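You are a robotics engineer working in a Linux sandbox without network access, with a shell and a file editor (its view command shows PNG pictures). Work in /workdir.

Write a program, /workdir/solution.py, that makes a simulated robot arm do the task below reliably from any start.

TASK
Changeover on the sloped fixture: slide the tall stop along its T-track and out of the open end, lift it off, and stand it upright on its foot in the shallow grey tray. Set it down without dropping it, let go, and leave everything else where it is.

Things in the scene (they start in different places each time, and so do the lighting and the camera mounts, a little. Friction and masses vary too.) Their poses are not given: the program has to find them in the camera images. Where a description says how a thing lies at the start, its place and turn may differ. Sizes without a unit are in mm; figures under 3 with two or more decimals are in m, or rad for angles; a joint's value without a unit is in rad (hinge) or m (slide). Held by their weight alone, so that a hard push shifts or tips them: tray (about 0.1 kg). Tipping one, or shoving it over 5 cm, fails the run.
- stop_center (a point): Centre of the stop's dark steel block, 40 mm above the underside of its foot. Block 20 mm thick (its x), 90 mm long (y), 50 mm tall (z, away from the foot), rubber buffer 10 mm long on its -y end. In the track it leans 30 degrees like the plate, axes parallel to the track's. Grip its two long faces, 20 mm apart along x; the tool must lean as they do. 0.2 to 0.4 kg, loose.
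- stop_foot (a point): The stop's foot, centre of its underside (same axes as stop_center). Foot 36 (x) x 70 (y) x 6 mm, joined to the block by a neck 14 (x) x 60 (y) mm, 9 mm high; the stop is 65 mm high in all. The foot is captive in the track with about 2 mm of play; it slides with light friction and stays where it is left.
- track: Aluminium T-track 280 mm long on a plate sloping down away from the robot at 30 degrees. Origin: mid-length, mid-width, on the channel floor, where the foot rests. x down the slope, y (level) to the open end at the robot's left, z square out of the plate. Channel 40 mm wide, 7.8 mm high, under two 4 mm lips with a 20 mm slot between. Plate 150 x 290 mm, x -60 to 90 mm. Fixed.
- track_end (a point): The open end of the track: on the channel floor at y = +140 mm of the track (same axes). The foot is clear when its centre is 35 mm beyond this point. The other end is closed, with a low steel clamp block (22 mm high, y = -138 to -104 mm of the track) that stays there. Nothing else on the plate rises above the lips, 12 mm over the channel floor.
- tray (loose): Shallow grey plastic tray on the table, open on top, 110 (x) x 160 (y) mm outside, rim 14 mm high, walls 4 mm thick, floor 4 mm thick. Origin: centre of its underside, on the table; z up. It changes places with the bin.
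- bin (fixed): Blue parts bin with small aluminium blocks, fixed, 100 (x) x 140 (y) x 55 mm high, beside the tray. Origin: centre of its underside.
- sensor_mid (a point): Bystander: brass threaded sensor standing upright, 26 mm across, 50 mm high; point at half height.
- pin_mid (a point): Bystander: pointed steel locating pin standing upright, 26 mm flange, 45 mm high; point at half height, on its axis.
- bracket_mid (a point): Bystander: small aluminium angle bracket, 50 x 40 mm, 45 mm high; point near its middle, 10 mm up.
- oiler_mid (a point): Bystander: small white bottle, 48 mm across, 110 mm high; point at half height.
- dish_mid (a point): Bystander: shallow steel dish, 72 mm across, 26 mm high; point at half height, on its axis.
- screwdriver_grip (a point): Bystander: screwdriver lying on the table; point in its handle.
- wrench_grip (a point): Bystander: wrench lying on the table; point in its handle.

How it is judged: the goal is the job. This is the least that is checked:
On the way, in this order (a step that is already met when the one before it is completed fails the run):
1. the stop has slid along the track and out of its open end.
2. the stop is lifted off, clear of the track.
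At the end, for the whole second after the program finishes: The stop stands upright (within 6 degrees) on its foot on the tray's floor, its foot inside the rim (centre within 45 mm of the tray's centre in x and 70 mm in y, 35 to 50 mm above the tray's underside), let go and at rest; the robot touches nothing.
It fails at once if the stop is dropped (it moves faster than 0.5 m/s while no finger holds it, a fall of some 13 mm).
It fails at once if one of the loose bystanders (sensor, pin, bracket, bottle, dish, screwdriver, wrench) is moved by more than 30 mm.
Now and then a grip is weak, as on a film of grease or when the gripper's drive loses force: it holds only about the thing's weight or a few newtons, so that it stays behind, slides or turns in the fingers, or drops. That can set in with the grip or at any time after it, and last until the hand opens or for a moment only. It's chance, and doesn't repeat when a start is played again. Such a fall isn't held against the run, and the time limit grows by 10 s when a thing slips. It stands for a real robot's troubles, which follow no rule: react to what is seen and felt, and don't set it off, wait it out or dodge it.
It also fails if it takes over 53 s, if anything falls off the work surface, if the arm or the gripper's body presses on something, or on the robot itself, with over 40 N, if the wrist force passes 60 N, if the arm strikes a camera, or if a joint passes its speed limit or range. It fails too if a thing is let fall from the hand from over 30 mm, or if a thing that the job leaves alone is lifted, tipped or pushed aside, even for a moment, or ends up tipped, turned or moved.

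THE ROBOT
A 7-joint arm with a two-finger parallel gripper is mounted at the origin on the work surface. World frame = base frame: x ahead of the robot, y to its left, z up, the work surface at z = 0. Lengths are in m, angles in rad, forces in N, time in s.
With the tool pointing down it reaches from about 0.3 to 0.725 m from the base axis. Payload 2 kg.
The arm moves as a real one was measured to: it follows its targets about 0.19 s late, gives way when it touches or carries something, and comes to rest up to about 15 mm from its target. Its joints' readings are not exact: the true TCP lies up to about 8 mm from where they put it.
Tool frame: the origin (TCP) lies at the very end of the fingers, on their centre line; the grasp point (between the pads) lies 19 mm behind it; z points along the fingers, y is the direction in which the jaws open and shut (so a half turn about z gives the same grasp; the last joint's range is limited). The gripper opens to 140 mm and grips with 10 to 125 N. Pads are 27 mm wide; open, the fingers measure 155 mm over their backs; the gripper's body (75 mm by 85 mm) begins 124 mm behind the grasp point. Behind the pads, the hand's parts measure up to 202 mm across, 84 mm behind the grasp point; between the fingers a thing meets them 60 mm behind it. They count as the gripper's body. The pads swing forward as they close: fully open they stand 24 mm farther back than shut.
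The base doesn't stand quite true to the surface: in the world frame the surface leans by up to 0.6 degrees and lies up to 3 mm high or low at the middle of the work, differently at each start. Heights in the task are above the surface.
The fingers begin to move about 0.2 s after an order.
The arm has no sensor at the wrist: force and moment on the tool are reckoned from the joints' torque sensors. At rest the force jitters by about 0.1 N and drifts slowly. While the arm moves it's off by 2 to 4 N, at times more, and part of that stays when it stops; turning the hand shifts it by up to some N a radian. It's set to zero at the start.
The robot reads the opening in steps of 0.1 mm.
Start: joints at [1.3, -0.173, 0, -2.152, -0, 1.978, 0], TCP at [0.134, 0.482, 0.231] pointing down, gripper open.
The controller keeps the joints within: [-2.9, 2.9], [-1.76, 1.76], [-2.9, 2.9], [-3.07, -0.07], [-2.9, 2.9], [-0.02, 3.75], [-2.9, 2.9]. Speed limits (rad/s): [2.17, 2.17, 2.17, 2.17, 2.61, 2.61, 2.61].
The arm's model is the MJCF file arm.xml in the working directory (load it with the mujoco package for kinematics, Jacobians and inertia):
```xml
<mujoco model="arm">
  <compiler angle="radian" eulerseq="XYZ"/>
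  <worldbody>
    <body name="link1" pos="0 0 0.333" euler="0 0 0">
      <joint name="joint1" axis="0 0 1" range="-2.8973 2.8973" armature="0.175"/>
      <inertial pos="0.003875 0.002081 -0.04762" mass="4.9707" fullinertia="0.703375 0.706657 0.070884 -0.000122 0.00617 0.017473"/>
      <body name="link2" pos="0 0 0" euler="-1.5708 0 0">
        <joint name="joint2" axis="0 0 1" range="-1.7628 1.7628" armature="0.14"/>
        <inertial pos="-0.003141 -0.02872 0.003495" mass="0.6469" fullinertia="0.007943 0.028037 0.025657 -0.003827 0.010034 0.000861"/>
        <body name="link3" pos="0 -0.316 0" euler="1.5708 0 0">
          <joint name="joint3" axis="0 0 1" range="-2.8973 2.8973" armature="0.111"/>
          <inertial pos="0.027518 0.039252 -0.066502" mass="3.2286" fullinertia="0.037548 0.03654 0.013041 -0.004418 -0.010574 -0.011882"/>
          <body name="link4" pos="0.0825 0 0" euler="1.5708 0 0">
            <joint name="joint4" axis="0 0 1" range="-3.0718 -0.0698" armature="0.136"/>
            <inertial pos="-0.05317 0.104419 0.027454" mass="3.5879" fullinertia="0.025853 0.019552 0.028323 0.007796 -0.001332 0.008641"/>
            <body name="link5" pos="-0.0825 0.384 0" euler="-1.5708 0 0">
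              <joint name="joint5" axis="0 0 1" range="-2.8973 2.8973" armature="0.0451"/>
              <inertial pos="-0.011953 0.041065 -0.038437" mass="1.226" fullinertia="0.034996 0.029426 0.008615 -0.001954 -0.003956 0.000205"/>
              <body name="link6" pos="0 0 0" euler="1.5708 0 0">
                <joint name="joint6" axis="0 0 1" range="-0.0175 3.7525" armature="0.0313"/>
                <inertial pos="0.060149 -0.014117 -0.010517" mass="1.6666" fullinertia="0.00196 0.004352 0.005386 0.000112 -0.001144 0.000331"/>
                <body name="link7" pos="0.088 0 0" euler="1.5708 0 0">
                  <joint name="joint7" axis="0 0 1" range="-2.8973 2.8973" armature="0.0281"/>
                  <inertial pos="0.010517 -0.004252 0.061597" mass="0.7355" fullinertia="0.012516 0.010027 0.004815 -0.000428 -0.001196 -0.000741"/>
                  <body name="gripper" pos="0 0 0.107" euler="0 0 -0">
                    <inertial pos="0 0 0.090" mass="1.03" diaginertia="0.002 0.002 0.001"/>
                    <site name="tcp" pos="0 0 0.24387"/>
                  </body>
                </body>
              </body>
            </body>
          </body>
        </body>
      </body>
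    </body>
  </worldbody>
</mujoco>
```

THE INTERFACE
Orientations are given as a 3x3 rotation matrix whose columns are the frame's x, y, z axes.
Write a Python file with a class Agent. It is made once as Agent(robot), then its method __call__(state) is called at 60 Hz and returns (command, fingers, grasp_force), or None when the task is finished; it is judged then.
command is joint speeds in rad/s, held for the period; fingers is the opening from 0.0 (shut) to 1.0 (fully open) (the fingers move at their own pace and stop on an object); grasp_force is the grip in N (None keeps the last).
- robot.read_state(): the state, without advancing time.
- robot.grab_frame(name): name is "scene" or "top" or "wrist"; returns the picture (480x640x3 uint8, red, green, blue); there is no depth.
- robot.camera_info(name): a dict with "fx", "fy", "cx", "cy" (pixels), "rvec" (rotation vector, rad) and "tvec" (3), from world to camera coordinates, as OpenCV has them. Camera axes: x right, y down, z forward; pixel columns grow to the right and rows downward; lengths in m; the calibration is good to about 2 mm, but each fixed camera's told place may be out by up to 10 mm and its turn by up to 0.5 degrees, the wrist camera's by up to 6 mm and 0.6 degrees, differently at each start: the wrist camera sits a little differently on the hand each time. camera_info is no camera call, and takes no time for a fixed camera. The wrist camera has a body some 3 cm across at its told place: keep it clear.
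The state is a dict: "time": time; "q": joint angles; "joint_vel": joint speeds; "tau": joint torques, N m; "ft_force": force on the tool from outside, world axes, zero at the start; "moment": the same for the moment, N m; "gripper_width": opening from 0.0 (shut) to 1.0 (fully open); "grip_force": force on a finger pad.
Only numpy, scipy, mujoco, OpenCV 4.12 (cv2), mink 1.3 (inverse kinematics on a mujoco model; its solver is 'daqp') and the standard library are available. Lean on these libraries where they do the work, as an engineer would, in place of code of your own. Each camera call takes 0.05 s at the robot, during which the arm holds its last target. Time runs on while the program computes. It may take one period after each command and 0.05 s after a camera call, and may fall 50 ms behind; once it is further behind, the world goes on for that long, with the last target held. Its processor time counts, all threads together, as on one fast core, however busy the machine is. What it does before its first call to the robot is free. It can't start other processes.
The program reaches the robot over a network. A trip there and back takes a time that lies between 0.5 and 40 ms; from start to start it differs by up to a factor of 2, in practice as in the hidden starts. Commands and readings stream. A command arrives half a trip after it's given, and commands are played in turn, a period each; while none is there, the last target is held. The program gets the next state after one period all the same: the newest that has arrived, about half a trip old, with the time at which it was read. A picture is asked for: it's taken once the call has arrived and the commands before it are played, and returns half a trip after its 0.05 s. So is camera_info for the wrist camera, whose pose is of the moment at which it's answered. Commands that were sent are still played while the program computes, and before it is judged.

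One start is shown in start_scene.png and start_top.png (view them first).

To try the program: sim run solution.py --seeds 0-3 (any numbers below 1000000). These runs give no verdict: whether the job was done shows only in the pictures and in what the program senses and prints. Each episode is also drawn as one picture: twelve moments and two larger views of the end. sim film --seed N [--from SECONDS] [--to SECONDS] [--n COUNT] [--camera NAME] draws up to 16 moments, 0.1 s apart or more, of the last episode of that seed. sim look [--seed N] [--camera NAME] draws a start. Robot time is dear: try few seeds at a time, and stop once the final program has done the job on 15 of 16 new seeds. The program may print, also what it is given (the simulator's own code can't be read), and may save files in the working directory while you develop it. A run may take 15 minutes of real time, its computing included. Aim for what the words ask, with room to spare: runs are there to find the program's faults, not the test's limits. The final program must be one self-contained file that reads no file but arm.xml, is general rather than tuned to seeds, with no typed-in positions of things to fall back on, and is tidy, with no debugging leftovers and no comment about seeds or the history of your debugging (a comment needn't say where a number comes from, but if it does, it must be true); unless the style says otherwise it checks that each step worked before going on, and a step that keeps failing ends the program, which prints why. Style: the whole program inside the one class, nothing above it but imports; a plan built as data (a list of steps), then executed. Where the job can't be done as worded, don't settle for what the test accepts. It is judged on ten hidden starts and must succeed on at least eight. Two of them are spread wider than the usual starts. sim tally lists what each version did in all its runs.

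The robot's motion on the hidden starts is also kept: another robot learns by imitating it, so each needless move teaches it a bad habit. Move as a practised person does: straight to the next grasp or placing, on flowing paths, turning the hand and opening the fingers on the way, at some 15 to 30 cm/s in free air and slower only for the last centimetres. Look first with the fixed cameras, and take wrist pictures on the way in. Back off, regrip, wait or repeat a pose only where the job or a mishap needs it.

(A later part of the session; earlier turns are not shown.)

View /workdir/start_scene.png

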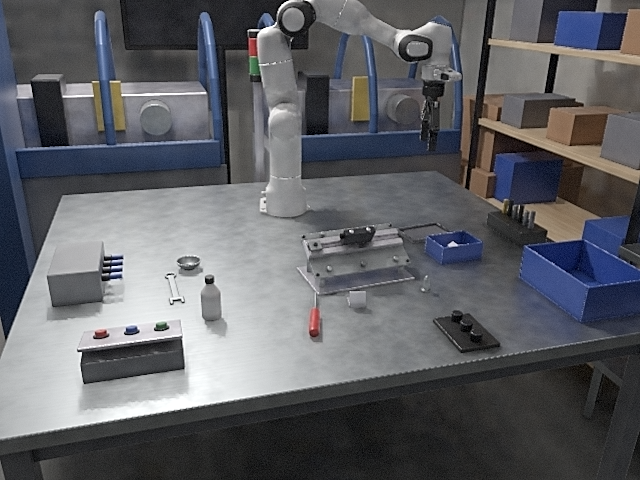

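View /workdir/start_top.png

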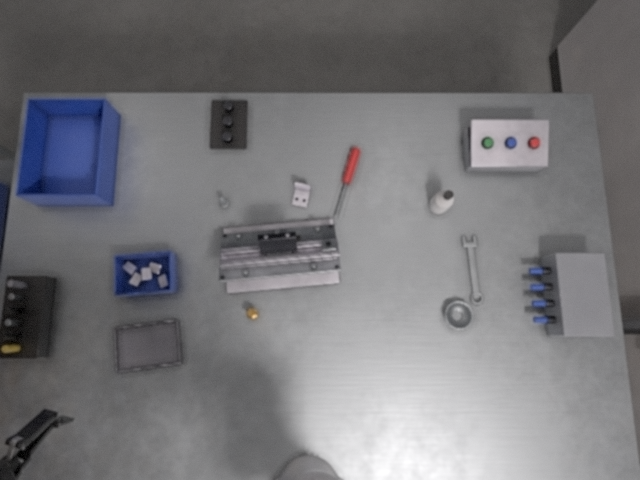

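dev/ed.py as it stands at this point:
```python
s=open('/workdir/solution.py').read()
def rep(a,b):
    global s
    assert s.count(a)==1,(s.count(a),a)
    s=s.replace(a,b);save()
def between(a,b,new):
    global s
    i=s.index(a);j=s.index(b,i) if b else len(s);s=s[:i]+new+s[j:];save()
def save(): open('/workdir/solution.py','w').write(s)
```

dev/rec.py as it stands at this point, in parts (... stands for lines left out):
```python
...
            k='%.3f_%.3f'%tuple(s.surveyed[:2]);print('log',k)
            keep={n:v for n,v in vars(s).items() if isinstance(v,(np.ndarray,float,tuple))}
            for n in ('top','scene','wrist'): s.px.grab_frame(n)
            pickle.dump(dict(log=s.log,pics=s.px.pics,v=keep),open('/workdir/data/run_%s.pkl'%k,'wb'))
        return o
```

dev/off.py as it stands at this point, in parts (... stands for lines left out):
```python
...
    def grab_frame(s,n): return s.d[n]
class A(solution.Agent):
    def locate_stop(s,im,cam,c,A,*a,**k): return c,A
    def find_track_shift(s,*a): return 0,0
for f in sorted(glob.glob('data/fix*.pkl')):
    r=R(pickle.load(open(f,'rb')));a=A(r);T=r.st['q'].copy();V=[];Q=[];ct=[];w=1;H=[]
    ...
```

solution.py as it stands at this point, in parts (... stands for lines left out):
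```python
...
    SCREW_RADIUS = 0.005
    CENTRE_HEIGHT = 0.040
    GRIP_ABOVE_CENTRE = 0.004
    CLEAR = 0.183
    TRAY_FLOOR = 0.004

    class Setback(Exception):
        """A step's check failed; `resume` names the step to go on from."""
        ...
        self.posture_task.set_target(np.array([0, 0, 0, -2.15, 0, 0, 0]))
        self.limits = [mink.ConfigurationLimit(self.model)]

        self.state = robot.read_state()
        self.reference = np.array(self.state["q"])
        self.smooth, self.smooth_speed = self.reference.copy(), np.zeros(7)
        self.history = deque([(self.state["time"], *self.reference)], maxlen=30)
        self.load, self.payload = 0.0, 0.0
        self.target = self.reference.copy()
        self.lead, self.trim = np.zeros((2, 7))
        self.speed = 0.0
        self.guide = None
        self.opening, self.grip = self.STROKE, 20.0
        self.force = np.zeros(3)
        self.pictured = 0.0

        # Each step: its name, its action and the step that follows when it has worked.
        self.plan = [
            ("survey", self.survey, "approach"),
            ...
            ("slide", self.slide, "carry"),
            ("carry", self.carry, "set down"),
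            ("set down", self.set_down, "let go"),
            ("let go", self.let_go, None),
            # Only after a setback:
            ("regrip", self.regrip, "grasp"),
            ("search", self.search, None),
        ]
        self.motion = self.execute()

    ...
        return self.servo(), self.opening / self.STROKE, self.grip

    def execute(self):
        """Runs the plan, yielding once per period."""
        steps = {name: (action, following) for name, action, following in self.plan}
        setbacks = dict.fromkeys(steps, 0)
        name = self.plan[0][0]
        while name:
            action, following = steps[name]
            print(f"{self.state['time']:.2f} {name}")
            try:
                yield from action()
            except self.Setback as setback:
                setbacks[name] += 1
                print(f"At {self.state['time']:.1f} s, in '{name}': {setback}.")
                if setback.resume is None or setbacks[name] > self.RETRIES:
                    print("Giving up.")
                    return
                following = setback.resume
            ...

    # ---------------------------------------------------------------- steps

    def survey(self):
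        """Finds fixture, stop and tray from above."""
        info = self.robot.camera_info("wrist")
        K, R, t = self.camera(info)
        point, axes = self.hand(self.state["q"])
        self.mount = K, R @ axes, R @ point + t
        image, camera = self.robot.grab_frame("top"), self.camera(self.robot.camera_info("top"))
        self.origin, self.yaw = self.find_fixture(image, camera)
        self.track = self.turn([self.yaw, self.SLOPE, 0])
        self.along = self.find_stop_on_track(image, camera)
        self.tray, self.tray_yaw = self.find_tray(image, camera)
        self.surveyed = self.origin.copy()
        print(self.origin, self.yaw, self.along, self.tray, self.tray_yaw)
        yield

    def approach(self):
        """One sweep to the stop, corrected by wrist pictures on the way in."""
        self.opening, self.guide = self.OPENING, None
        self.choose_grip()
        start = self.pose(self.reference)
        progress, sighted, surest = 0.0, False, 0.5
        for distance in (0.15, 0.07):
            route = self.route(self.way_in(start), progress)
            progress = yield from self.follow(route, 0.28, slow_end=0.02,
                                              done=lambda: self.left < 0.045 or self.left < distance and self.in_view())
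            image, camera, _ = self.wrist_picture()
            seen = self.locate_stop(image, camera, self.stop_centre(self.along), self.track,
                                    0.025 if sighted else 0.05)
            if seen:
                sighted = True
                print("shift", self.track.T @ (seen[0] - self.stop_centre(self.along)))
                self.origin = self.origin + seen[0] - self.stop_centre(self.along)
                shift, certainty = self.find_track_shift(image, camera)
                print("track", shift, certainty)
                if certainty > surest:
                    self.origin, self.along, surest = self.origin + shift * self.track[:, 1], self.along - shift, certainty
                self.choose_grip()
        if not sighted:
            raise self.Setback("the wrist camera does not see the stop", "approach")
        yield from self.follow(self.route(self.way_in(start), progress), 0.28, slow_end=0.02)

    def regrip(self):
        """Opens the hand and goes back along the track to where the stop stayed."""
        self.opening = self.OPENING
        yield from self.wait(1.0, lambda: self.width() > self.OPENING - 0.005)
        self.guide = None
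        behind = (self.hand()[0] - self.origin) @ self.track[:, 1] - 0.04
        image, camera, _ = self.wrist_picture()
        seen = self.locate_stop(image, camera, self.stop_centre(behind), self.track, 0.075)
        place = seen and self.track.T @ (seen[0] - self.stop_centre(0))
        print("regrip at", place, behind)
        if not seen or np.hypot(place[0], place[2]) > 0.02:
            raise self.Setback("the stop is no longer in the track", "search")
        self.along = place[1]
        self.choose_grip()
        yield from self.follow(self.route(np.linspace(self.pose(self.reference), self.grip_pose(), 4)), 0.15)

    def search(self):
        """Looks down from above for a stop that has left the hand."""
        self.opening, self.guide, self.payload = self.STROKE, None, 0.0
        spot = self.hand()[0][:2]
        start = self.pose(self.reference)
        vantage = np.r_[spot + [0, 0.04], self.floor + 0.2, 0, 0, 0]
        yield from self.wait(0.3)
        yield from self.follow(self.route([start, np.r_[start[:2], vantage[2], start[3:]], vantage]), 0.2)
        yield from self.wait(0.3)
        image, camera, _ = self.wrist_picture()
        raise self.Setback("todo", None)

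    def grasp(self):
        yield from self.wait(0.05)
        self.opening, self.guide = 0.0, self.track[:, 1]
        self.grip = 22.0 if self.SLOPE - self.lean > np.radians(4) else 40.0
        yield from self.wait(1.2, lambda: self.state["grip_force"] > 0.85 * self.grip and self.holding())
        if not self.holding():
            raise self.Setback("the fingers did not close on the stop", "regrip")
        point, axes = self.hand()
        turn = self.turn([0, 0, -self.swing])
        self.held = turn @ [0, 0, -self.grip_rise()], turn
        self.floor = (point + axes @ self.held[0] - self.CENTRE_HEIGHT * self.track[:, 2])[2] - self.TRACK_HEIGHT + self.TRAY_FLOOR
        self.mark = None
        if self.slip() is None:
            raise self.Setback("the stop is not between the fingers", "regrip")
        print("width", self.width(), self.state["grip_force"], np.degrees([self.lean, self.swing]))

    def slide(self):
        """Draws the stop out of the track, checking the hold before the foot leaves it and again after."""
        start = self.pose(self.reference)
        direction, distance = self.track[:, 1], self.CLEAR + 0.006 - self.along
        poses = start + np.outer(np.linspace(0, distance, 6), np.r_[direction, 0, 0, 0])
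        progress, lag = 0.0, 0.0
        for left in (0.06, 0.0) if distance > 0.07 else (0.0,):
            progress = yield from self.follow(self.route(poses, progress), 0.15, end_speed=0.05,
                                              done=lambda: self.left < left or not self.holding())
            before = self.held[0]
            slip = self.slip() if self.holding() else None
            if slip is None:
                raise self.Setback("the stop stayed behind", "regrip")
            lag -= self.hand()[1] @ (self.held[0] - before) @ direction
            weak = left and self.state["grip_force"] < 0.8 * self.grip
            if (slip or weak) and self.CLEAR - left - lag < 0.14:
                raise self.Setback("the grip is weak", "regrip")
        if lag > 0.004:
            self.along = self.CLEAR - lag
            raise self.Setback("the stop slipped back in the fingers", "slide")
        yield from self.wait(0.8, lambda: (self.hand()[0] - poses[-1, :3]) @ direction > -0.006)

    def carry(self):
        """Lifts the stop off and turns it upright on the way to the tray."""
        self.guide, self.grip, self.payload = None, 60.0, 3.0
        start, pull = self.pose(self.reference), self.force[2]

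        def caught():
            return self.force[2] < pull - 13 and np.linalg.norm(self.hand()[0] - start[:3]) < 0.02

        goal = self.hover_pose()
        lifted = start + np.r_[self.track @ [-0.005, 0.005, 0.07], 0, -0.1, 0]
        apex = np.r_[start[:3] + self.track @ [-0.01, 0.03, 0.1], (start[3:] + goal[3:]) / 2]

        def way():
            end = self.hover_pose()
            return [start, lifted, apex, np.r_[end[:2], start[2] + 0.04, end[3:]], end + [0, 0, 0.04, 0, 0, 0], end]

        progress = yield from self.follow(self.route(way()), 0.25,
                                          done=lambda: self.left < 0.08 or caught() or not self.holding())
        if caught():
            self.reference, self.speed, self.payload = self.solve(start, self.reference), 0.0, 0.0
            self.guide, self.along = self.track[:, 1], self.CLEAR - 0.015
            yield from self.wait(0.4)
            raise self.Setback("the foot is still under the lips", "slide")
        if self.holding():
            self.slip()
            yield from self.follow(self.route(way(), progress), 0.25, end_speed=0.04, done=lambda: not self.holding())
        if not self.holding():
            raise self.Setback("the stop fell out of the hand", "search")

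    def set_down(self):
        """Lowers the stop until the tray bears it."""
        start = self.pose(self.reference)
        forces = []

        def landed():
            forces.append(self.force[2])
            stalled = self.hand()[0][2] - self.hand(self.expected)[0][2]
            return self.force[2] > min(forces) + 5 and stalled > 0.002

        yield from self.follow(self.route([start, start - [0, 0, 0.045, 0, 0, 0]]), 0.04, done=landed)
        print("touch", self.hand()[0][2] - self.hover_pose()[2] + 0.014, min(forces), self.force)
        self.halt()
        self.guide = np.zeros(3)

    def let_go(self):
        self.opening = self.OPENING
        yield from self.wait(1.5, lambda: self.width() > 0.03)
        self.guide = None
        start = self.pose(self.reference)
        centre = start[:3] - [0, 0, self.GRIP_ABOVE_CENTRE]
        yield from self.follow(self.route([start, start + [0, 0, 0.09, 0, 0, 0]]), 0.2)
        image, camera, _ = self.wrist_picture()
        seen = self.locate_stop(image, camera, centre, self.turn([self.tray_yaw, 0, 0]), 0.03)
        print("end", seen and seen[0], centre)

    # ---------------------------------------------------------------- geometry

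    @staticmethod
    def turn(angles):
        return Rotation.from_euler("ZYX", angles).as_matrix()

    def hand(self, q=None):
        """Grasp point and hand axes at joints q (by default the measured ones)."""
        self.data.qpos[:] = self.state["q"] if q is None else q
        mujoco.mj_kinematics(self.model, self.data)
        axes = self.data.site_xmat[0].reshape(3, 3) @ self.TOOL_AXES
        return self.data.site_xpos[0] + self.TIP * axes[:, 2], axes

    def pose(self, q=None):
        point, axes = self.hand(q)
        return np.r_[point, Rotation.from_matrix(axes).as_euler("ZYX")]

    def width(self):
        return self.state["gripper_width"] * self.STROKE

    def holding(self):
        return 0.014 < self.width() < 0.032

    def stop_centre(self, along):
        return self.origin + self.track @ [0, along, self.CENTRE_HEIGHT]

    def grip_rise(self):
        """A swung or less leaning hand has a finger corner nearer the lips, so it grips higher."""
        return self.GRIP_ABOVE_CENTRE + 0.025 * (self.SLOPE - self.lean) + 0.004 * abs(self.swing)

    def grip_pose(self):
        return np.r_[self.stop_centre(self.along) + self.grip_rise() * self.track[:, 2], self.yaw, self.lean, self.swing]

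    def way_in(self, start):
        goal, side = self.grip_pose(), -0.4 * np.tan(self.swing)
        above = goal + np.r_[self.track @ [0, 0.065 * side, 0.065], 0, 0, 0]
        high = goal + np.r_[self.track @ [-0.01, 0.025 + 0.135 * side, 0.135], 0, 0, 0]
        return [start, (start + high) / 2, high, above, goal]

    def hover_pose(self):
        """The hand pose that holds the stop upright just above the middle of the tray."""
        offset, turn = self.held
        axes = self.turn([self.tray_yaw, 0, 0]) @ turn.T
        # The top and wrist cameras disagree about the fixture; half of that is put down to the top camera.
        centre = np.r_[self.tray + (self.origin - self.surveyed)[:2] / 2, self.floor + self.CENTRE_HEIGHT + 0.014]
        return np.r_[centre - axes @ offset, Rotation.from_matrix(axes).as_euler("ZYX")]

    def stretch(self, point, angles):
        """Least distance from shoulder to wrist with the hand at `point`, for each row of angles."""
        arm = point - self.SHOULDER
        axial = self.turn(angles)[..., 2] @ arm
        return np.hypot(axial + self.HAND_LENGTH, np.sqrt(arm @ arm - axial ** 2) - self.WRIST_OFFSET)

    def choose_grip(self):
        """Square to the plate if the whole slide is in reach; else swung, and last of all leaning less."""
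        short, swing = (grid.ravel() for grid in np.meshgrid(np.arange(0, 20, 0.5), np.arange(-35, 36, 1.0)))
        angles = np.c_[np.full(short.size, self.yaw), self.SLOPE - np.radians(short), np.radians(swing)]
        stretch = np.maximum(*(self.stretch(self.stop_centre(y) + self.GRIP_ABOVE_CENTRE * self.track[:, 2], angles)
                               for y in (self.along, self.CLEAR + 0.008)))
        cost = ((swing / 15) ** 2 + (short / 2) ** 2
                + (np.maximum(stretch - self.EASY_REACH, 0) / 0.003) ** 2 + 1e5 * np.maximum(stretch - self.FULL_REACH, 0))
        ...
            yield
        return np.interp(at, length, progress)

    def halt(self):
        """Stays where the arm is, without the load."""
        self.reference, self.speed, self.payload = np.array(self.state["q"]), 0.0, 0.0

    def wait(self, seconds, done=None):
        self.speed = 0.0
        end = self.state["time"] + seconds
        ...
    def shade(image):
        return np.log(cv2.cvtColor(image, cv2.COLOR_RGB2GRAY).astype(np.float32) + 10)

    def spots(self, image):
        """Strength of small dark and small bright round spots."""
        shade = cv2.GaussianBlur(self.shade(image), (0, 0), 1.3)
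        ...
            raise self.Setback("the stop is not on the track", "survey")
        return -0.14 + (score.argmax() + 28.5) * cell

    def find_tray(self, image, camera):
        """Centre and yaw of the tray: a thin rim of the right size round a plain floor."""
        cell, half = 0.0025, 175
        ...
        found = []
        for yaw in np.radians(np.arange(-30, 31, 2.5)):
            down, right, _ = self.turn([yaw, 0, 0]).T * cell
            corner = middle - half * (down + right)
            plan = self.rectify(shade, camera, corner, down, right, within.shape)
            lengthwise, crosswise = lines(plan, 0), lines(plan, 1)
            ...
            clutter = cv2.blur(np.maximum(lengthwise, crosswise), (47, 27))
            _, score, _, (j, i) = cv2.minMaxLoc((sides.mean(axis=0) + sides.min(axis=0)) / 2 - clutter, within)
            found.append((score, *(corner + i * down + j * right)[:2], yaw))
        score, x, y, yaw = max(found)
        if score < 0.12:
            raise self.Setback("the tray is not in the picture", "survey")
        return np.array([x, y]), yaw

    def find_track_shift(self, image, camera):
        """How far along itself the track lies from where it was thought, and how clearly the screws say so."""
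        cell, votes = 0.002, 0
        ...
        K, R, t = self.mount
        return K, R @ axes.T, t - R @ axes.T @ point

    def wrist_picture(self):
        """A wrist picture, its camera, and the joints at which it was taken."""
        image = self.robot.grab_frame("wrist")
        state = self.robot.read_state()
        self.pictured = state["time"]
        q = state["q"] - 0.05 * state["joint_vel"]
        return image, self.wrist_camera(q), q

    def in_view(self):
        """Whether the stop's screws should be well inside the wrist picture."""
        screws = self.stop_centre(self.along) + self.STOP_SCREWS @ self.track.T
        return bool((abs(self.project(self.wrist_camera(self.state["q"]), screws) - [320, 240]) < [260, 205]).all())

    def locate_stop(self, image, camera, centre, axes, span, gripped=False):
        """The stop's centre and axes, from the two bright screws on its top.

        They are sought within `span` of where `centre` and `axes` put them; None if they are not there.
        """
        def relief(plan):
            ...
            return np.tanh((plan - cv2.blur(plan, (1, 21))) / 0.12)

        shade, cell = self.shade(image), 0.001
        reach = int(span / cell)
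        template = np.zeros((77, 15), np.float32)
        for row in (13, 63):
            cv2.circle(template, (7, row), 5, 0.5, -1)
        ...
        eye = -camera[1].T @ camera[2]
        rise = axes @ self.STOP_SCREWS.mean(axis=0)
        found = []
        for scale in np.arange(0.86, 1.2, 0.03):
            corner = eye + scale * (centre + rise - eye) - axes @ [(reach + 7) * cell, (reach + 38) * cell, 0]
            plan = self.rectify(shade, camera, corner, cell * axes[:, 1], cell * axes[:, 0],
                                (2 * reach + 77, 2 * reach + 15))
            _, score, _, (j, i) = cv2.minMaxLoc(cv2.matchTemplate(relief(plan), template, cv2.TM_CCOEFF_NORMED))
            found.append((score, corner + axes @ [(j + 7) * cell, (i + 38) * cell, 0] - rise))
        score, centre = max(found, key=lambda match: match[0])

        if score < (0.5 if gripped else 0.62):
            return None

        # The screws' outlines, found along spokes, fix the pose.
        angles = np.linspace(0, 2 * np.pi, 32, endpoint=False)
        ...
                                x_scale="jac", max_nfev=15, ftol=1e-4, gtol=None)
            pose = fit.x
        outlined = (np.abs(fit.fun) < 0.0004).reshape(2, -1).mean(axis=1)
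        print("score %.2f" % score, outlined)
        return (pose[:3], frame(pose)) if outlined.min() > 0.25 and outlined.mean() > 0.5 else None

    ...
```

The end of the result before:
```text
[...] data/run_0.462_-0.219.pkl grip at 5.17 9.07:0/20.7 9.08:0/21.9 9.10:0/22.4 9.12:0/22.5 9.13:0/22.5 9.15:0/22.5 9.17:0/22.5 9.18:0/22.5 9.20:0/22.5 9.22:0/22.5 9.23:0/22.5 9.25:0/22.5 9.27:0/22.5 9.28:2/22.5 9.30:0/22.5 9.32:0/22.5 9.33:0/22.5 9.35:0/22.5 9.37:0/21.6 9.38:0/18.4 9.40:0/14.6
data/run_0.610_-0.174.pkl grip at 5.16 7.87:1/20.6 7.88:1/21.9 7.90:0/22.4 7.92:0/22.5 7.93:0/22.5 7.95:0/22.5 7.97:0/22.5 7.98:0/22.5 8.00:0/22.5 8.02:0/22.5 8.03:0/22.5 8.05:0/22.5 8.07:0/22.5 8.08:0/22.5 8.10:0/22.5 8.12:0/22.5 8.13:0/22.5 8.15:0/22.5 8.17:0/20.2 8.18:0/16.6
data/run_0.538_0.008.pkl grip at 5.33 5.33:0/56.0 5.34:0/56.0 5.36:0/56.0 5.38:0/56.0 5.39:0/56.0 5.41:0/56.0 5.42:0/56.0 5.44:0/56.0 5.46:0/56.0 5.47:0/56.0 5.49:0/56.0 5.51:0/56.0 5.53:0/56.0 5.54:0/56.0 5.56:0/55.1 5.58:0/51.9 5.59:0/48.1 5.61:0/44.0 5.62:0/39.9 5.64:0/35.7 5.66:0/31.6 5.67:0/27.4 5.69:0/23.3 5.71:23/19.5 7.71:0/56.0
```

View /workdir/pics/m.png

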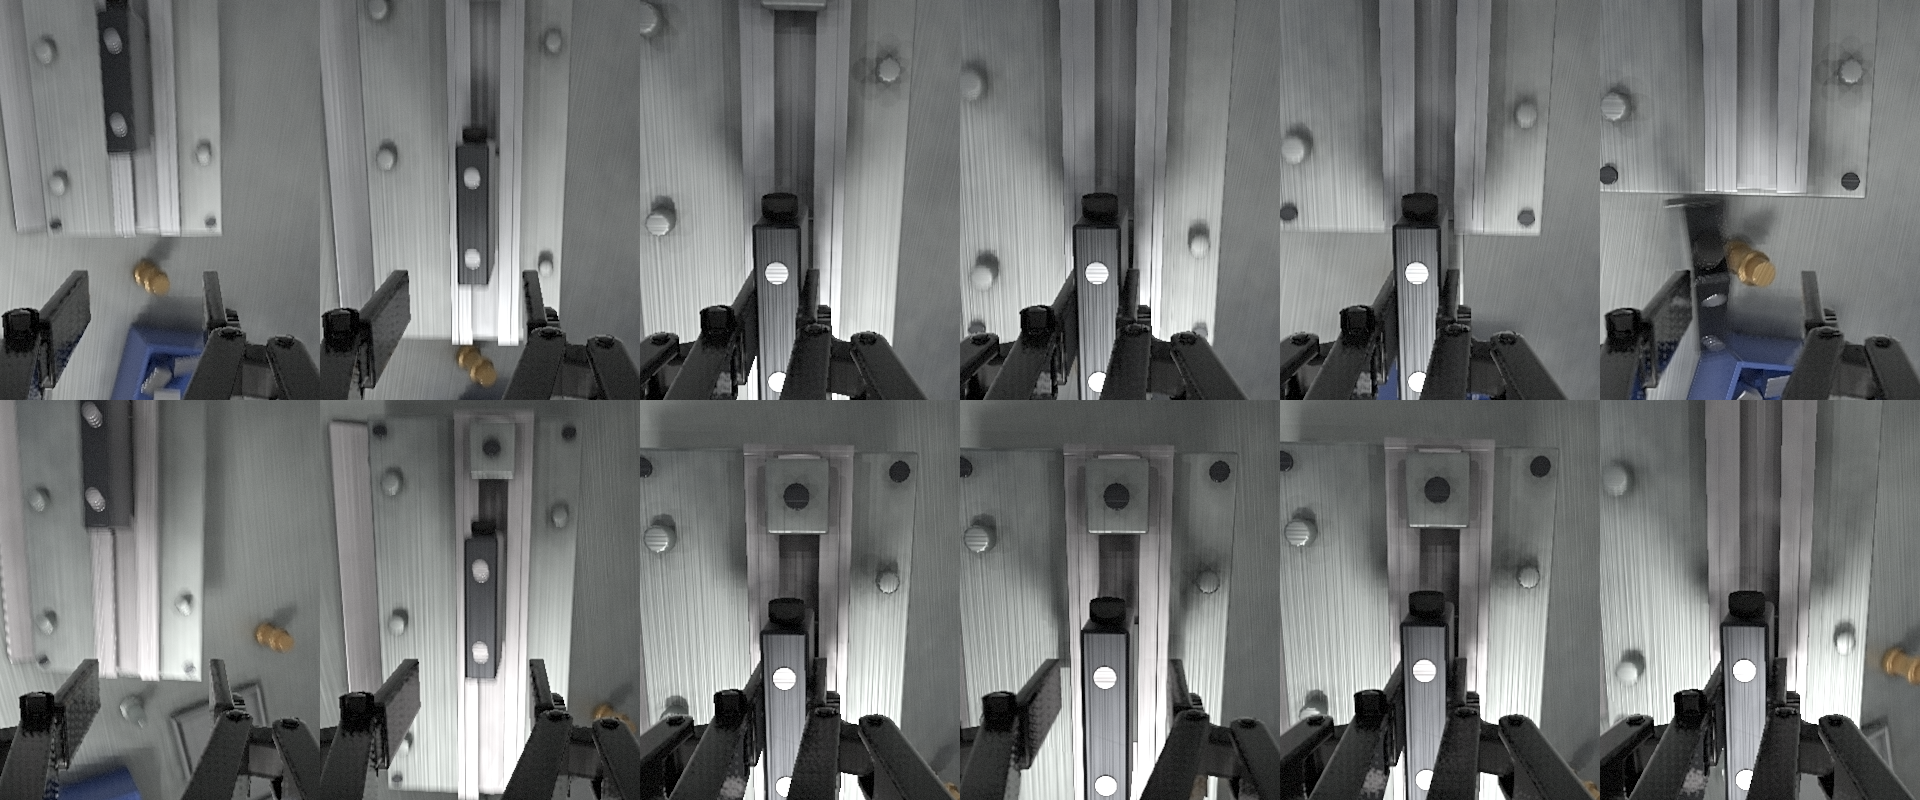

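```bash
cd /workdir; cp solution.py dev/sol_old.py; python - <<'E'
import sys;sys.path.insert(0,'dev')
import ed
from ed import *
between("        self.state = robot.read_state()","        # Each step",'''        self.state = robot.read_state()
        self.force = np.zeros(3)
        self.reference, self.smooth, self.target = np.tile(self.state["q"], (3, 1))
        self.smooth_speed, self.lead, self.trim = np.zeros((3, 7))
        self.history = deque([(self.state["time"], *self.reference)], maxlen=30)
        self.speed = self.payload = self.load = self.pictured = 0.0
        self.guide = None  # in contact: the direction in which the hand is still free to move
        self.opening, self.grip = self.STROKE, 40.0

''')
rep('''            ("let go", self.let_go, None),
''','''            ("let go", self.let_go, "done"),
''')
rep('''            ("search", self.search, None),
''','''            ("search", self.search, "pick up"),
            ("pick up", self.pick_up, "carry"),
''')
rep('"""Runs the plan, yielding once per period."""','"""Runs the plan, yielding once per period. An action may return the name of another step to follow."""')
rep('while name:','while name != "done":')
rep('''            print(f"{self.state['time']:.2f} {name}")\n''','')
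rep("                yield from action()\n","                following = (yield from action()) or following\n")
rep("if setback.resume is None or setbacks[name] > self.RETRIES:","if setbacks[name] > self.RETRIES:")
rep('''print("Giving up.")''','''print(f"Giving up: '{name}' keeps failing.")''')
between("    def survey(self):","    # ---------------------------------------------------------------- geometry",'''    def survey(self):
        """Finds fixture, stop and tray from above."""
        K, R, t = self.camera(self.robot.camera_info("wrist"))
        point, axes = self.hand()
        self.mount = K, R @ axes, R @ point + t
        image, camera = self.robot.grab_frame("top"), self.camera(self.robot.camera_info("top"))
        self.origin, self.yaw = self.find_fixture(image, camera)
        self.track = self.turn([self.yaw, self.SLOPE, 0])
        self.floor = self.TRAY_FLOOR
        self.along = self.find_stop_on_track(image, camera)
        self.tray = self.find_tray(image, camera, self.LEFT_OF_FIXTURE, 0.35)
        if self.tray is None:
            raise self.Setback("the tray is not in the picture", "survey")
        yield

    def approach(self):
        """One sweep to the stop, corrected by wrist pictures on the way in."""
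        self.opening, self.guide = self.OPENING, None
        self.choose_grip()
        start, surveyed = self.pose(self.reference), self.origin
        progress, sighted, surest = 0.0, False, 0.5
        for distance in (0.15, 0.07):
            progress = yield from self.follow(
                self.route(self.way_in(start), progress), 0.28, slow_end=0.02,
                done=lambda: self.left < 0.045 or (self.left < distance and self.in_view()))
            image, camera = self.wrist_picture()
            centre = self.stop_centre(self.along)
            seen = self.locate_stop(image, camera, centre, self.track, 0.03 if sighted else 0.05)
            if seen:
                sighted, self.origin = True, self.origin + seen[0] - centre
                shift, certainty = self.find_track_shift(image, camera)
                if certainty > surest:
                    surest = certainty
                    self.origin, self.along = self.origin + shift * self.track[:, 1], self.along - shift
                self.choose_grip()
        if not sighted:
            raise self.Setback("the wrist camera does not see the stop", "approach")
        # Half of the cameras' disagreement about the fixture is put down to the top one, which placed the tray.
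        self.tray[:2] += (self.origin - surveyed)[:2] / 2
        self.floor = self.origin[2] - self.TRACK_HEIGHT + self.TRAY_FLOOR
        yield from self.follow(self.route(self.way_in(start), progress), 0.28, slow_end=0.02)

    def grasp(self):
        """Grips the stop in the track; lightly if the hand leans less than it does, so that it won't bind."""
        force = 22.0 if self.SLOPE - self.lean > np.radians(4) else 40.0
        if not (yield from self.close(force, self.grip_rise(), self.swing, self.track[:, 1])):
            raise self.Setback("the fingers did not close on the stop", "regrip")

    def slide(self):
        """Draws the stop out of the track, checking the hold while the lips would still keep it."""
        start, direction = self.pose(self.reference), self.track[:, 1]
        distance = self.CLEAR - self.along
        poses = start + np.outer(np.linspace(0, distance, 6), np.r_[direction, 0, 0, 0])
        progress, checkpoint = 0.0, min(0.06, distance - 0.012)
        if checkpoint > 0.043:
            progress = yield from self.follow(self.route(poses), 0.15,
                                              done=lambda: self.left < checkpoint or not self.holding())
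            if not self.holding() or self.weak() or self.slipped(*self.wrist_picture()):
                raise self.Setback("the grip is weak", "regrip")
        yield from self.follow(self.route(poses, progress), 0.15, end_speed=0.04, done=self.lost)
        yield from self.wait(1.0, lambda: (poses[-1, :3] - self.hand()[0]) @ direction < 0.012)
        if not self.holding():
            raise self.Setback("the stop has left the hand", "search")

    def carry(self):
        """Lifts the stop off and turns it upright on the way to the tray."""
        self.guide, self.grip, self.payload = None, max(self.grip, 60.0), 3.0
        start, pull = self.pose(self.reference), self.force[2]
        upright = self.turn([start[3], start[4], 0])

        def way():
            end = self.hover_pose()
            lifted = np.r_[start[:3] + upright @ [-0.005, 0.005, 0.07], start[3:] * [1, 0.8, 1]]
            apex = np.r_[start[:3] + upright @ [-0.01, 0.03, 0.1], (start[3:] + end[3:]) / 2]
            over = np.r_[end[:2], self.floor + 0.17, end[3:]]
            return [start, lifted, apex, over, end + [0, 0, 0.04, 0, 0, 0], end]

        def caught():
            return self.force[2] < pull - 13 and np.linalg.norm(self.hand()[0] - start[:3]) < 0.025

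        progress = yield from self.follow(self.route(way()), 0.25,
                                          done=lambda: self.left < 0.08 or caught() or self.lost())
        if caught():
            self.reference, self.payload = self.solve(start, self.reference), 0.0
            self.guide, self.along = self.track[:, 1], self.CLEAR - 0.02
            yield from self.wait(0.5)
            raise self.Setback("the foot is still under the lips", "slide")
        if self.holding():
            picture = self.wrist_picture()
            if self.slipped(*picture):
                self.measure_hold(*picture)
            yield from self.follow(self.route(way(), progress), 0.25, end_speed=0.04, done=self.lost)
        if not self.holding():
            raise self.Setback("the stop has left the hand", "search")

    def set_down(self):
        """Lowers the stop until the tray bears it."""
        start, forces = self.pose(self.reference), []

        def landed():
            forces.append(self.force[2])
            held_up = self.hand()[0][2] - self.hand(self.expected)[0][2]
            return self.force[2] > min(forces) + 5 and held_up > 0.002

        yield from self.follow(self.route([start, start - [0, 0, 0.04, 0, 0, 0]]), 0.04,
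                               done=lambda: landed() or self.lost())
        borne = landed()
        self.reference, self.speed, self.payload = np.array(self.state["q"]), 0.0, 0.0
        if not self.holding():
            raise self.Setback("the stop has left the hand", "search")
        if not borne:
            raise self.Setback("the tray's floor was not felt", "set down")
        self.guide = np.zeros(3)

    def let_go(self):
        """Opens, rises clear and looks whether the stop stands in the tray."""
        point, axes = self.hand()
        self.opening = self.OPENING
        yield from self.wait(1.5, lambda: self.width() > 0.03)
        self.guide = None
        start = self.pose(self.reference)
        yield from self.follow(self.route([start, start + [0, 0, 0.09, 0, 0, 0]]), 0.2)
        seen = self.locate_stop(*self.wrist_picture(), point + axes @ self.held[0],
                                self.turn([self.tray[2], 0, 0]), 0.04)
        if not (seen and self.in_tray(*seen)):
            raise self.Setback("the stop is not seen standing in the tray", "search")

    def regrip(self):
        """Opens the hand and goes back along the track to where the stop stayed."""
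        self.opening = self.OPENING
        yield from self.wait(1.0, lambda: self.width() > self.OPENING - 0.005)
        self.guide = None
        behind = (self.hand()[0] - self.origin) @ self.track[:, 1] - 0.04
        if not self.find_stop_in_track(*self.wrist_picture(), behind):
            raise self.Setback("the stop is not seen in the track", "search")
        self.choose_grip()
        yield from self.follow(self.route(np.linspace(self.pose(self.reference), self.grip_pose(), 4)), 0.15)

    def search(self):
        """Looks down from above for a stop that has left the hand: in the track, or standing on its foot."""
        self.opening, self.guide, self.payload = 0.08, None, 0.0
        start = self.pose(self.reference)
        vantage = np.r_[start[:2], self.floor + 0.22, 0, 0, 0]
        raised = np.r_[start[:2], max(start[2], vantage[2]), start[3:]]
        yield from self.wait(0.25)
        yield from self.follow(self.route([start, raised, vantage]), 0.2)
        yield from self.wait(0.3)
        image, camera = self.wrist_picture()
        tray = self.find_tray(cv2.GaussianBlur(image, (0, 0), 1.2), camera, self.tray[:2], 0.05)
        self.tray = self.tray if tray is None else tray
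        below = np.r_[vantage[:2] - [0, 0.02], self.floor + self.CENTRE_HEIGHT]
        for yaw in np.radians(sorted(range(-120, 60, 10), key=abs)):
            self.standing = self.locate_stop(image, camera, below, self.turn([yaw, 0, 0]), 0.15, depths=(0.97, 1.0, 1.03))
            if self.standing and abs(self.standing[0][2] - below[2]) < 0.025:
                return "done" if self.in_tray(*self.standing) else None
        if self.find_stop_in_track(image, camera, 0.1) or self.find_stop_in_track(image, camera, -0.02):
            return "approach"
        raise self.Setback("the stop is neither in the track nor on its foot", "search")

    def pick_up(self):
        """Takes a standing stop from above, with one more look on the way down."""
        self.opening = 0.048
        start, progress = self.pose(self.reference), 0.0
        for distance in (0.07, 0.0):
            centre, axes = self.standing
            goal = np.r_[centre + [0, 0, self.GRIP_ABOVE_CENTRE], np.arctan2(axes[1, 0], axes[0, 0]), 0, 0]
            route = self.route([start, goal + [0, 0, 0.12, 0, 0, 0], goal + [0, 0, 0.06, 0, 0, 0], goal], progress)
            progress = yield from self.follow(route, 0.2, slow_end=0.03, done=lambda: self.left < distance)
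            if distance:
                self.standing = self.locate_stop(*self.wrist_picture(), centre, axes, 0.02) or self.standing
        if not (yield from self.close(60.0, self.GRIP_ABOVE_CENTRE, 0.0, np.zeros(3))):
            raise self.Setback("the fingers did not close on the stop", "search")

    # ---------------------------------------------------------------- the hold

    def close(self, force, rise, swing, guide):
        """Shuts the fingers and notes how the stop lies in them; returns whether they hold it."""
        yield from self.wait(0.05)
        self.opening, self.grip, self.guide, self.firm = 0.0, force, guide, force
        yield from self.wait(1.2, lambda: self.holding() and not self.weak())
        turn = self.turn([0, 0, -swing])
        self.held = turn @ [0, 0, -rise], turn  # the stop's centre and axes in the hand's frame
        self.as_gripped = self.cross_edges(self.wrist_picture()[0])
        return self.holding()

    def width(self):
        return self.state["gripper_width"] * self.STROKE

    def holding(self):
        return 0.014 < self.width() < 0.032

    def weak(self):
        return self.state["grip_force"] < 0.8 * self.firm

    def lost(self):
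        """Whether the stop has left the fingers. While it has not, a fading grip is squeezed harder."""
        if self.weak():
            self.grip = 125.0
        self.firm = max(self.firm, min(self.state["grip_force"], self.grip))
        return not self.holding()

    def slipped(self, image, _camera):
        """Whether the stop's near end has moved in the wrist picture since it was gripped."""
        u, v = self.project(self.mount, self.held[0] + self.held[1] @ self.STOP_SCREWS[0]).astype(int)
        window = self.cross_edges(image)[v - 150:v + 80, u - 30:u + 30]
        match = cv2.matchTemplate(window, self.as_gripped[v - 60:v + 20, u - 20:u + 20], cv2.TM_CCOEFF_NORMED)
        in_place = match[90 - 6:90 + 7].max()
        return in_place < 0.25 or match.max() > in_place + 0.1

    def measure_hold(self, image, camera):
        """Finds how the stop lies in the fingers after a slip."""
        offset, turn = self.held
        seen = self.locate_stop(image, self.mount, offset, turn, (0.01, 0.045), gripped=True)
        if seen:
            self.held = seen[0] * [0, 1, 1], self.turn([0, 0, np.arctan2(seen[1][2, 1], seen[1][1, 1])])

''')
rep("    def slipped(self, image, _camera):","    def slipped(self, image):")
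rep("self.slipped(*self.wrist_picture())","self.slipped(self.wrist_picture()[0])")
rep('''            picture = self.wrist_picture()
            if self.slipped(*picture):
                self.measure_hold(*picture)
''','''            image, _ = self.wrist_picture()
            if self.slipped(image):
                self.measure_hold(image)
''')
rep("def measure_hold(self, image, camera)","def measure_hold(self, image)")
between("    def width(self):\n        return self.state[\"gripper_width\"] * self.STROKE\n\n    def holding(self):\n        return 0.014 < self.width() < 0.032\n\n    def stop_centre","    def stop_centre","")
between("    def hover_pose","    def stretch",'''    def hover_pose(self):
        """The hand pose that holds the stop upright just above the middle of the tray."""
        offset, turn = self.held
        axes = self.turn([self.tray[2], 0, 0]) @ turn.T
        centre = np.r_[self.tray[:2], self.floor + self.CENTRE_HEIGHT + 0.017]
        return np.r_[centre - axes @ offset, Rotation.from_matrix(axes).as_euler("ZYX")]

    def in_tray(self, centre, axes):
        """Whether an upright stop has its whole foot inside the rim."""
        tray = self.turn([self.tray[2], 0, 0])[:2, :2]
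        extent = abs((centre[:2] - self.tray[:2]) @ tray) + abs(tray.T @ axes[:2, :2]) @ self.HALF_FOOT
        return bool((extent < self.HALF_TRAY_FLOOR - 0.004).all())

''')
rep("    CLEAR = 0.183\n    TRAY_FLOOR = 0.004\n",'''    HALF_FOOT = np.array([0.018, 0.035])
    CLEAR = 0.194  # the slide ends here, with the foot well past the lips
    # Tray.
    TRAY_FLOOR = 0.004
    HALF_TRAY_FLOOR = np.array([0.051, 0.076])
''')
rep("self.find_tray(image, camera, self.LEFT_OF_FIXTURE, 0.35)","self.find_tray(image, camera, self.origin[:2] + [-0.05, 0.35], 0.38)")
rep("self.CLEAR + 0.008)","self.CLEAR)")
rep("min(0.06, distance - 0.012)","min(0.065, distance - 0.012)");rep("checkpoint > 0.043","checkpoint > 0.046")
between("    def halt(self):","    def wait(self","")
between("    def find_tray","        def lines",'''    def find_tray(self, image, camera, middle, radius):
        """The tray's (x, y, yaw) within `radius` of `middle`, or None: a thin rim round a plain floor."""
        cell = 0.0025
        half = int(radius / cell) + 36
        within = cv2.circle(np.zeros((2 * half + 1,) * 2, np.uint8), (half, half), half - 36, 1, -1)
        shade = cv2.GaussianBlur(self.shade(image), (0, 0), 0.6)

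''')
rep("corner = middle - half","corner = np.r_[middle, self.floor + 0.007] - half")
between("        score, x, y, yaw = max(found)","    def find_track_shift",'''        score, *pose = max(found)
        return np.array(pose) if score > 0.12 else None

    def find_stop_in_track(self, image, camera, along):
        """Looks for the stop in the track near `along`, and notes its place; returns whether it is there."""
        seen = self.locate_stop(image, camera, self.stop_centre(along), self.track, (0.02, 0.075))
        if not seen:
            return False
        x, y, z = (seen[0] - self.stop_centre(0)) @ self.track
        if np.hypot(x, z) > 0.02:
            return False
        self.along = y
        return True

''')
between("    def wrist_picture","    def in_view",'''    def wrist_picture(self):
        """A wrist picture and its camera, which is set back to the start of the call's 0.05 s."""
        image = self.robot.grab_frame("wrist")
        state = self.robot.read_state()
        self.pictured = state["time"]
        return image, self.wrist_camera(state["q"] - 0.05 * state["joint_vel"])

''')
rep("    def spots(self",'''    def cross_edges(self, image):
        """Edges that run across the picture, all at about the same strength."""
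        return np.tanh(cv2.Sobel(cv2.GaussianBlur(self.shade(image), (0, 0), 1.5), -1, 0, 1) / 0.4)

    def spots(self''')
rep("span, gripped=False):","span, gripped=False, depths=np.arange(0.86, 1.2, 0.03)):")
rep("They are sought within `span` of where `centre` and `axes` put them; None if they are not there.","They are sought within `span` (one length, or one each for x and y) of where `centre` and `axes`\n        put them, at `depths` times that distance from the camera. None if they are not there.")
rep("        reach = int(span / cell)\n","        across, along = np.broadcast_to(np.array(span) / cell, 2).astype(int)\n")
rep("for scale in np.arange(0.86, 1.2, 0.03):","for depth in depths:")
rep("scale * (centre + rise - eye) - axes @ [(reach + 7) * cell, (reach + 38) * cell, 0]","depth * (centre + rise - eye) - axes @ [(across + 7) * cell, (along + 38) * cell, 0]")
rep("(2 * reach + 77, 2 * reach + 15)","(2 * along + 77, 2 * across + 15)")
rep("match[0])\n\n        if score < (0.5 if gripped else 0.62):","match[0])\n        if score < (0.45 if gripped else 0.65):")
between('        print("score',None,'''        enough = outlined[0] > 0.75 and outlined[1] > 0.4 if gripped else outlined.mean() > 0.68
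        return (pose[:3], frame(pose)) if enough else None
''')
E
cat > dev/rec.py <<'E'
import sys,pickle,numpy as np
sys.path.insert(0,'/workdir')
np.set_printoptions(precision=4,suppress=True,linewidth=200)
import solution
class Proxy:
    def __init__(s,r): s.r=r;s.pics=[]
    def read_state(s): return s.r.read_state()
    def camera_info(s,n): return s.r.camera_info(n)
    def grab_frame(s,n):
        a=s.r.read_state();im=s.r.grab_frame(n);b=s.r.read_state()
        s.pics.append(dict(name=n,im=im,a=a,b=b,info=None if n=='wrist' else s.r.camera_info(n)));return im
class Agent(solution.Agent):
    def __init__(s,r):
        s.px=Proxy(r);s.log=[];super().__init__(s.px)
    def find_fixture(s,*a):
        r=super().find_fixture(*a);s.surveyed=r[0].copy();return r
    def locate_stop(s,im,cam,c,A,*a,**k):
        r=super().locate_stop(im,cam,c,A,*a,**k)
        if r or 'depths' not in k: print('see',r and (A.T@(r[0]-c)*1e3).round())
        return r
    def measure_hold(s,im):
        super().measure_hold(im);print('HOLD',s.held[0],np.degrees(np.arcsin(s.held[1][2,1])))
    def let_go(s):
        print('grip',np.degrees([s.SLOPE-s.lean,s.swing]),'touch %.0f'%((s.hand()[0][2]-s.hover_pose()[2]+.017)*1e3));yield from super().let_go()
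    def __call__(s,st):
        try: o=super().__call__(st)
        except Exception:
            import traceback;print(traceback.format_exc());o=None
        s.log.append(dict(st=st,ref=s.reference.copy(),exp=getattr(s,'expected',s.reference).copy(),tgt=s.target.copy(),op=s.opening,grip=s.grip))
        if o is None:
            k='%.3f_%.3f'%tuple(s.surveyed[:2]);print('log',k)
            keep={n:v for n,v in vars(s).items() if isinstance(v,(np.ndarray,float,tuple))}
            for n in ('top','scene','wrist'): s.px.grab_frame(n)
            pickle.dump(dict(log=s.log,pics=s.px.pics,v=keep),open('/workdir/data/run_%s.pkl'%k,'wb'))
        return o
E
cat > dev/sl.py <<'E'
import sys,pickle,glob,os,numpy as np,cv2
sys.path.insert(0,'.');np.set_printoptions(precision=2,suppress=True,linewidth=200)
import solution
class R:
    def read_state(s): return {'q':np.zeros(7),'time':0}
a=solution.Agent(R())
for f in sorted(glob.glob('data/run*'),key=os.path.getmtime):
    d=pickle.load(open(f,'rb'));v=d['v'];a.mount=v['mount'];a.swing=v['swing'];a.lean=v['lean'];T=a.turn([0,0,-a.swing]);a.held=T@[0,0,-a.grip_rise()],T
    P=[p for p in d['pics'][:-3] if p['name']=='wrist' and .1<p['b']['gripper_width']<.2];print(f[9:-4],end=' ')
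    if P: a.as_gripped=a.cross_edges(P[0]['im'])
    for p in P[1:]:
        u,v=a.project(a.mount,a.held[0]+a.held[1]@a.STOP_SCREWS[0]).astype(int)
        m=cv2.matchTemplate(a.cross_edges(p['im'])[v-150:v+80,u-30:u+30],a.as_gripped[v-60:v+20,u-20:u+20],cv2.TM_CCOEFF_NORMED).max(1)
        r=a.locate_stop(p['im'],a.mount,*a.held,(.01,.045),gripped=True)
        print('%s%.2f/%.2f@%d%s'%('SLIP' if a.slipped(p['im']) else '',m[84:97].max(),np.r_[m[:84],m[97:]].max(),m.argmax()-90,'' if r else '(nopose)'),end='  ')
    print()
E
python dev/sl.py; sed -i 's/    def find_track_shift(s,\*a): return 0,0/&\n    def slipped(s,*a): return False/' dev/off.py; grep -n "print" solution.py
```

```text
0.444_-0.024 0.95/0.28@0  0.75/0.22@0  
0.615_-0.081 0.82/0.64@-5  0.66/0.26@-3  
0.636_-0.069 0.89/0.39@-3(nopose)  0.75/0.36@2  
0.608_-0.018 0.78/0.25@0  0.68/0.28@1  
0.517_-0.094 0.92/0.42@0  0.87/0.45@0  0.75/0.34@0  
0.437_0.079 0.97/0.36@0  0.97/0.36@0  0.92/0.33@0  
0.531_-0.185 0.95/0.26@0  0.91/0.28@0  0.71/0.26@0  
0.609_0.007 0.80/0.60@-5  0.78/0.59@-4  0.61/0.50@-4  
0.519_-0.193 0.98/0.36@0  0.97/0.35@0  0.87/0.36@0  
0.522_-0.030 0.98/0.43@0  0.97/0.43@0  0.66/0.29@-1  
0.525_-0.023 0.95/0.29@0  0.94/0.30@0  0.78/0.28@0  
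0.545_-0.082 SLIP0.35/0.84@-9  SLIP0.34/0.83@-9  SLIP0.32/0.80@-9  
0.657_-0.011 
0.522_-0.194 0.98/0.39@0  0.97/0.39@0  0.84/0.38@-4  
0.477_-0.089 0.84/0.31@0  0.87/0.35@0  0.87/0.38@0  
0.505_-0.026 0.98/0.48@0  0.98/0.50@0  0.84/0.31@-1  
0.506_0.046 0.97/0.35@0  0.96/0.37@0  0.89/0.30@0  
0.544_-0.136 0.86/0.30@-1  0.86/0.30@0  0.71/0.34@0  
0.485_-0.194 0.95/0.34@0  0.93/0.33@0  0.84/0.34@0  
0.615_-0.010 
0.658_-0.011 0.92/0.42@-2  0.93/0.40@0  0.61/0.39@1  
0.616_-0.010 0.88/0.31@-2  0.87/0.36@-3  0.72/0.33@0  
0.523_-0.195 0.95/0.31@0  0.95/0.34@0  0.86/0.32@-1  
0.505_-0.027 0.98/0.46@0  0.98/0.47@0  0.88/0.34@0  
0.572_-0.002 0.96/0.22@0  0.93/0.22@0  0.85/0.27@0  
0.561_-0.024 0.96/0.20@-1  0.94/0.24@-1  0.88/0.19@-1  
0.521_-0.001 0.90/0.34@-1  0.83/0.33@0  0.66/0.30@0  
0.482_-0.150 0.93/0.35@0  0.92/0.33@0  0.76/0.26@0  
0.468_-0.109 0.98/0.36@0  0.97/0.37@0  0.89/0.23@0  
0.496_0.046 0.87/0.34@0  0.86/0.35@0  0.59/0.33@0  
0.441_-0.139 0.88/0.31@0  0.80/0.30@-2  0.79/0.29@-2  0.75/0.31@-2  0.64/0.31@-3  
0.574_-0.079 0.95/0.23@0  0.91/0.26@0  0.70/0.30@-1  
0.447_-0.014 0.98/0.31@0  0.96/0.31@0  0.80/0.31@0  
0.517_-0.169 0.91/0.29@0  0.89/0.27@0  0.86/0.34@0  
0.445_-0.013 0.83/0.30@0  0.85/0.30@0  0.75/0.30@0  
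0.497_-0.082 0.93/0.37@0  0.93/0.38@0  0.80/0.44@0  
0.448_-0.165 0.96/0.30@0  0.95/0.28@0  0.77/0.47@0  
0.455_-0.022 0.97/0.34@0  0.96/0.35@0  0.89/0.26@0  
0.493_-0.153 0.96/0.29@0  0.93/0.26@0  0.76/0.32@0  
0.592_-0.153 0.98/0.32@0  0.97/0.31@0  0.89/0.28@0  
0.507_-0.096 0.93/0.30@0  0.90/0.29@0  
0.516_-0.115 0.95/0.37@0  0.94/0.35@0  0.79/0.31@-1  
0.588_-0.023 0.98/0.28@0  0.97/0.29@0  0.89/0.27@0  
0.460_-0.056 0.93/0.38@0  0.93/0.38@0  
0.624_-0.004 0.92/0.50@-3  0.91/0.44@-3  
0.462_-0.219 0.84/0.32@-1  0.89/0.33@0  0.79/0.35@-1  
0.610_-0.174 0.95/0.31@0  0.94/0.29@0  
0.538_0.008 SLIP0.68/0.94@-8  SLIP0.65/0.88@-8  SLIP0.03/0.80@-15  SLIP0.06/0.78@-15  SLIP0.09/0.72@-15  SLIP0.02/0.71@-15  
114:                print(f"At {self.state['time']:.1f} s, in '{name}': {setback}.")
116:                    print(f"Giving up: '{name}' keeps failing.")
120:        print("The stop stands in the tray.")
```

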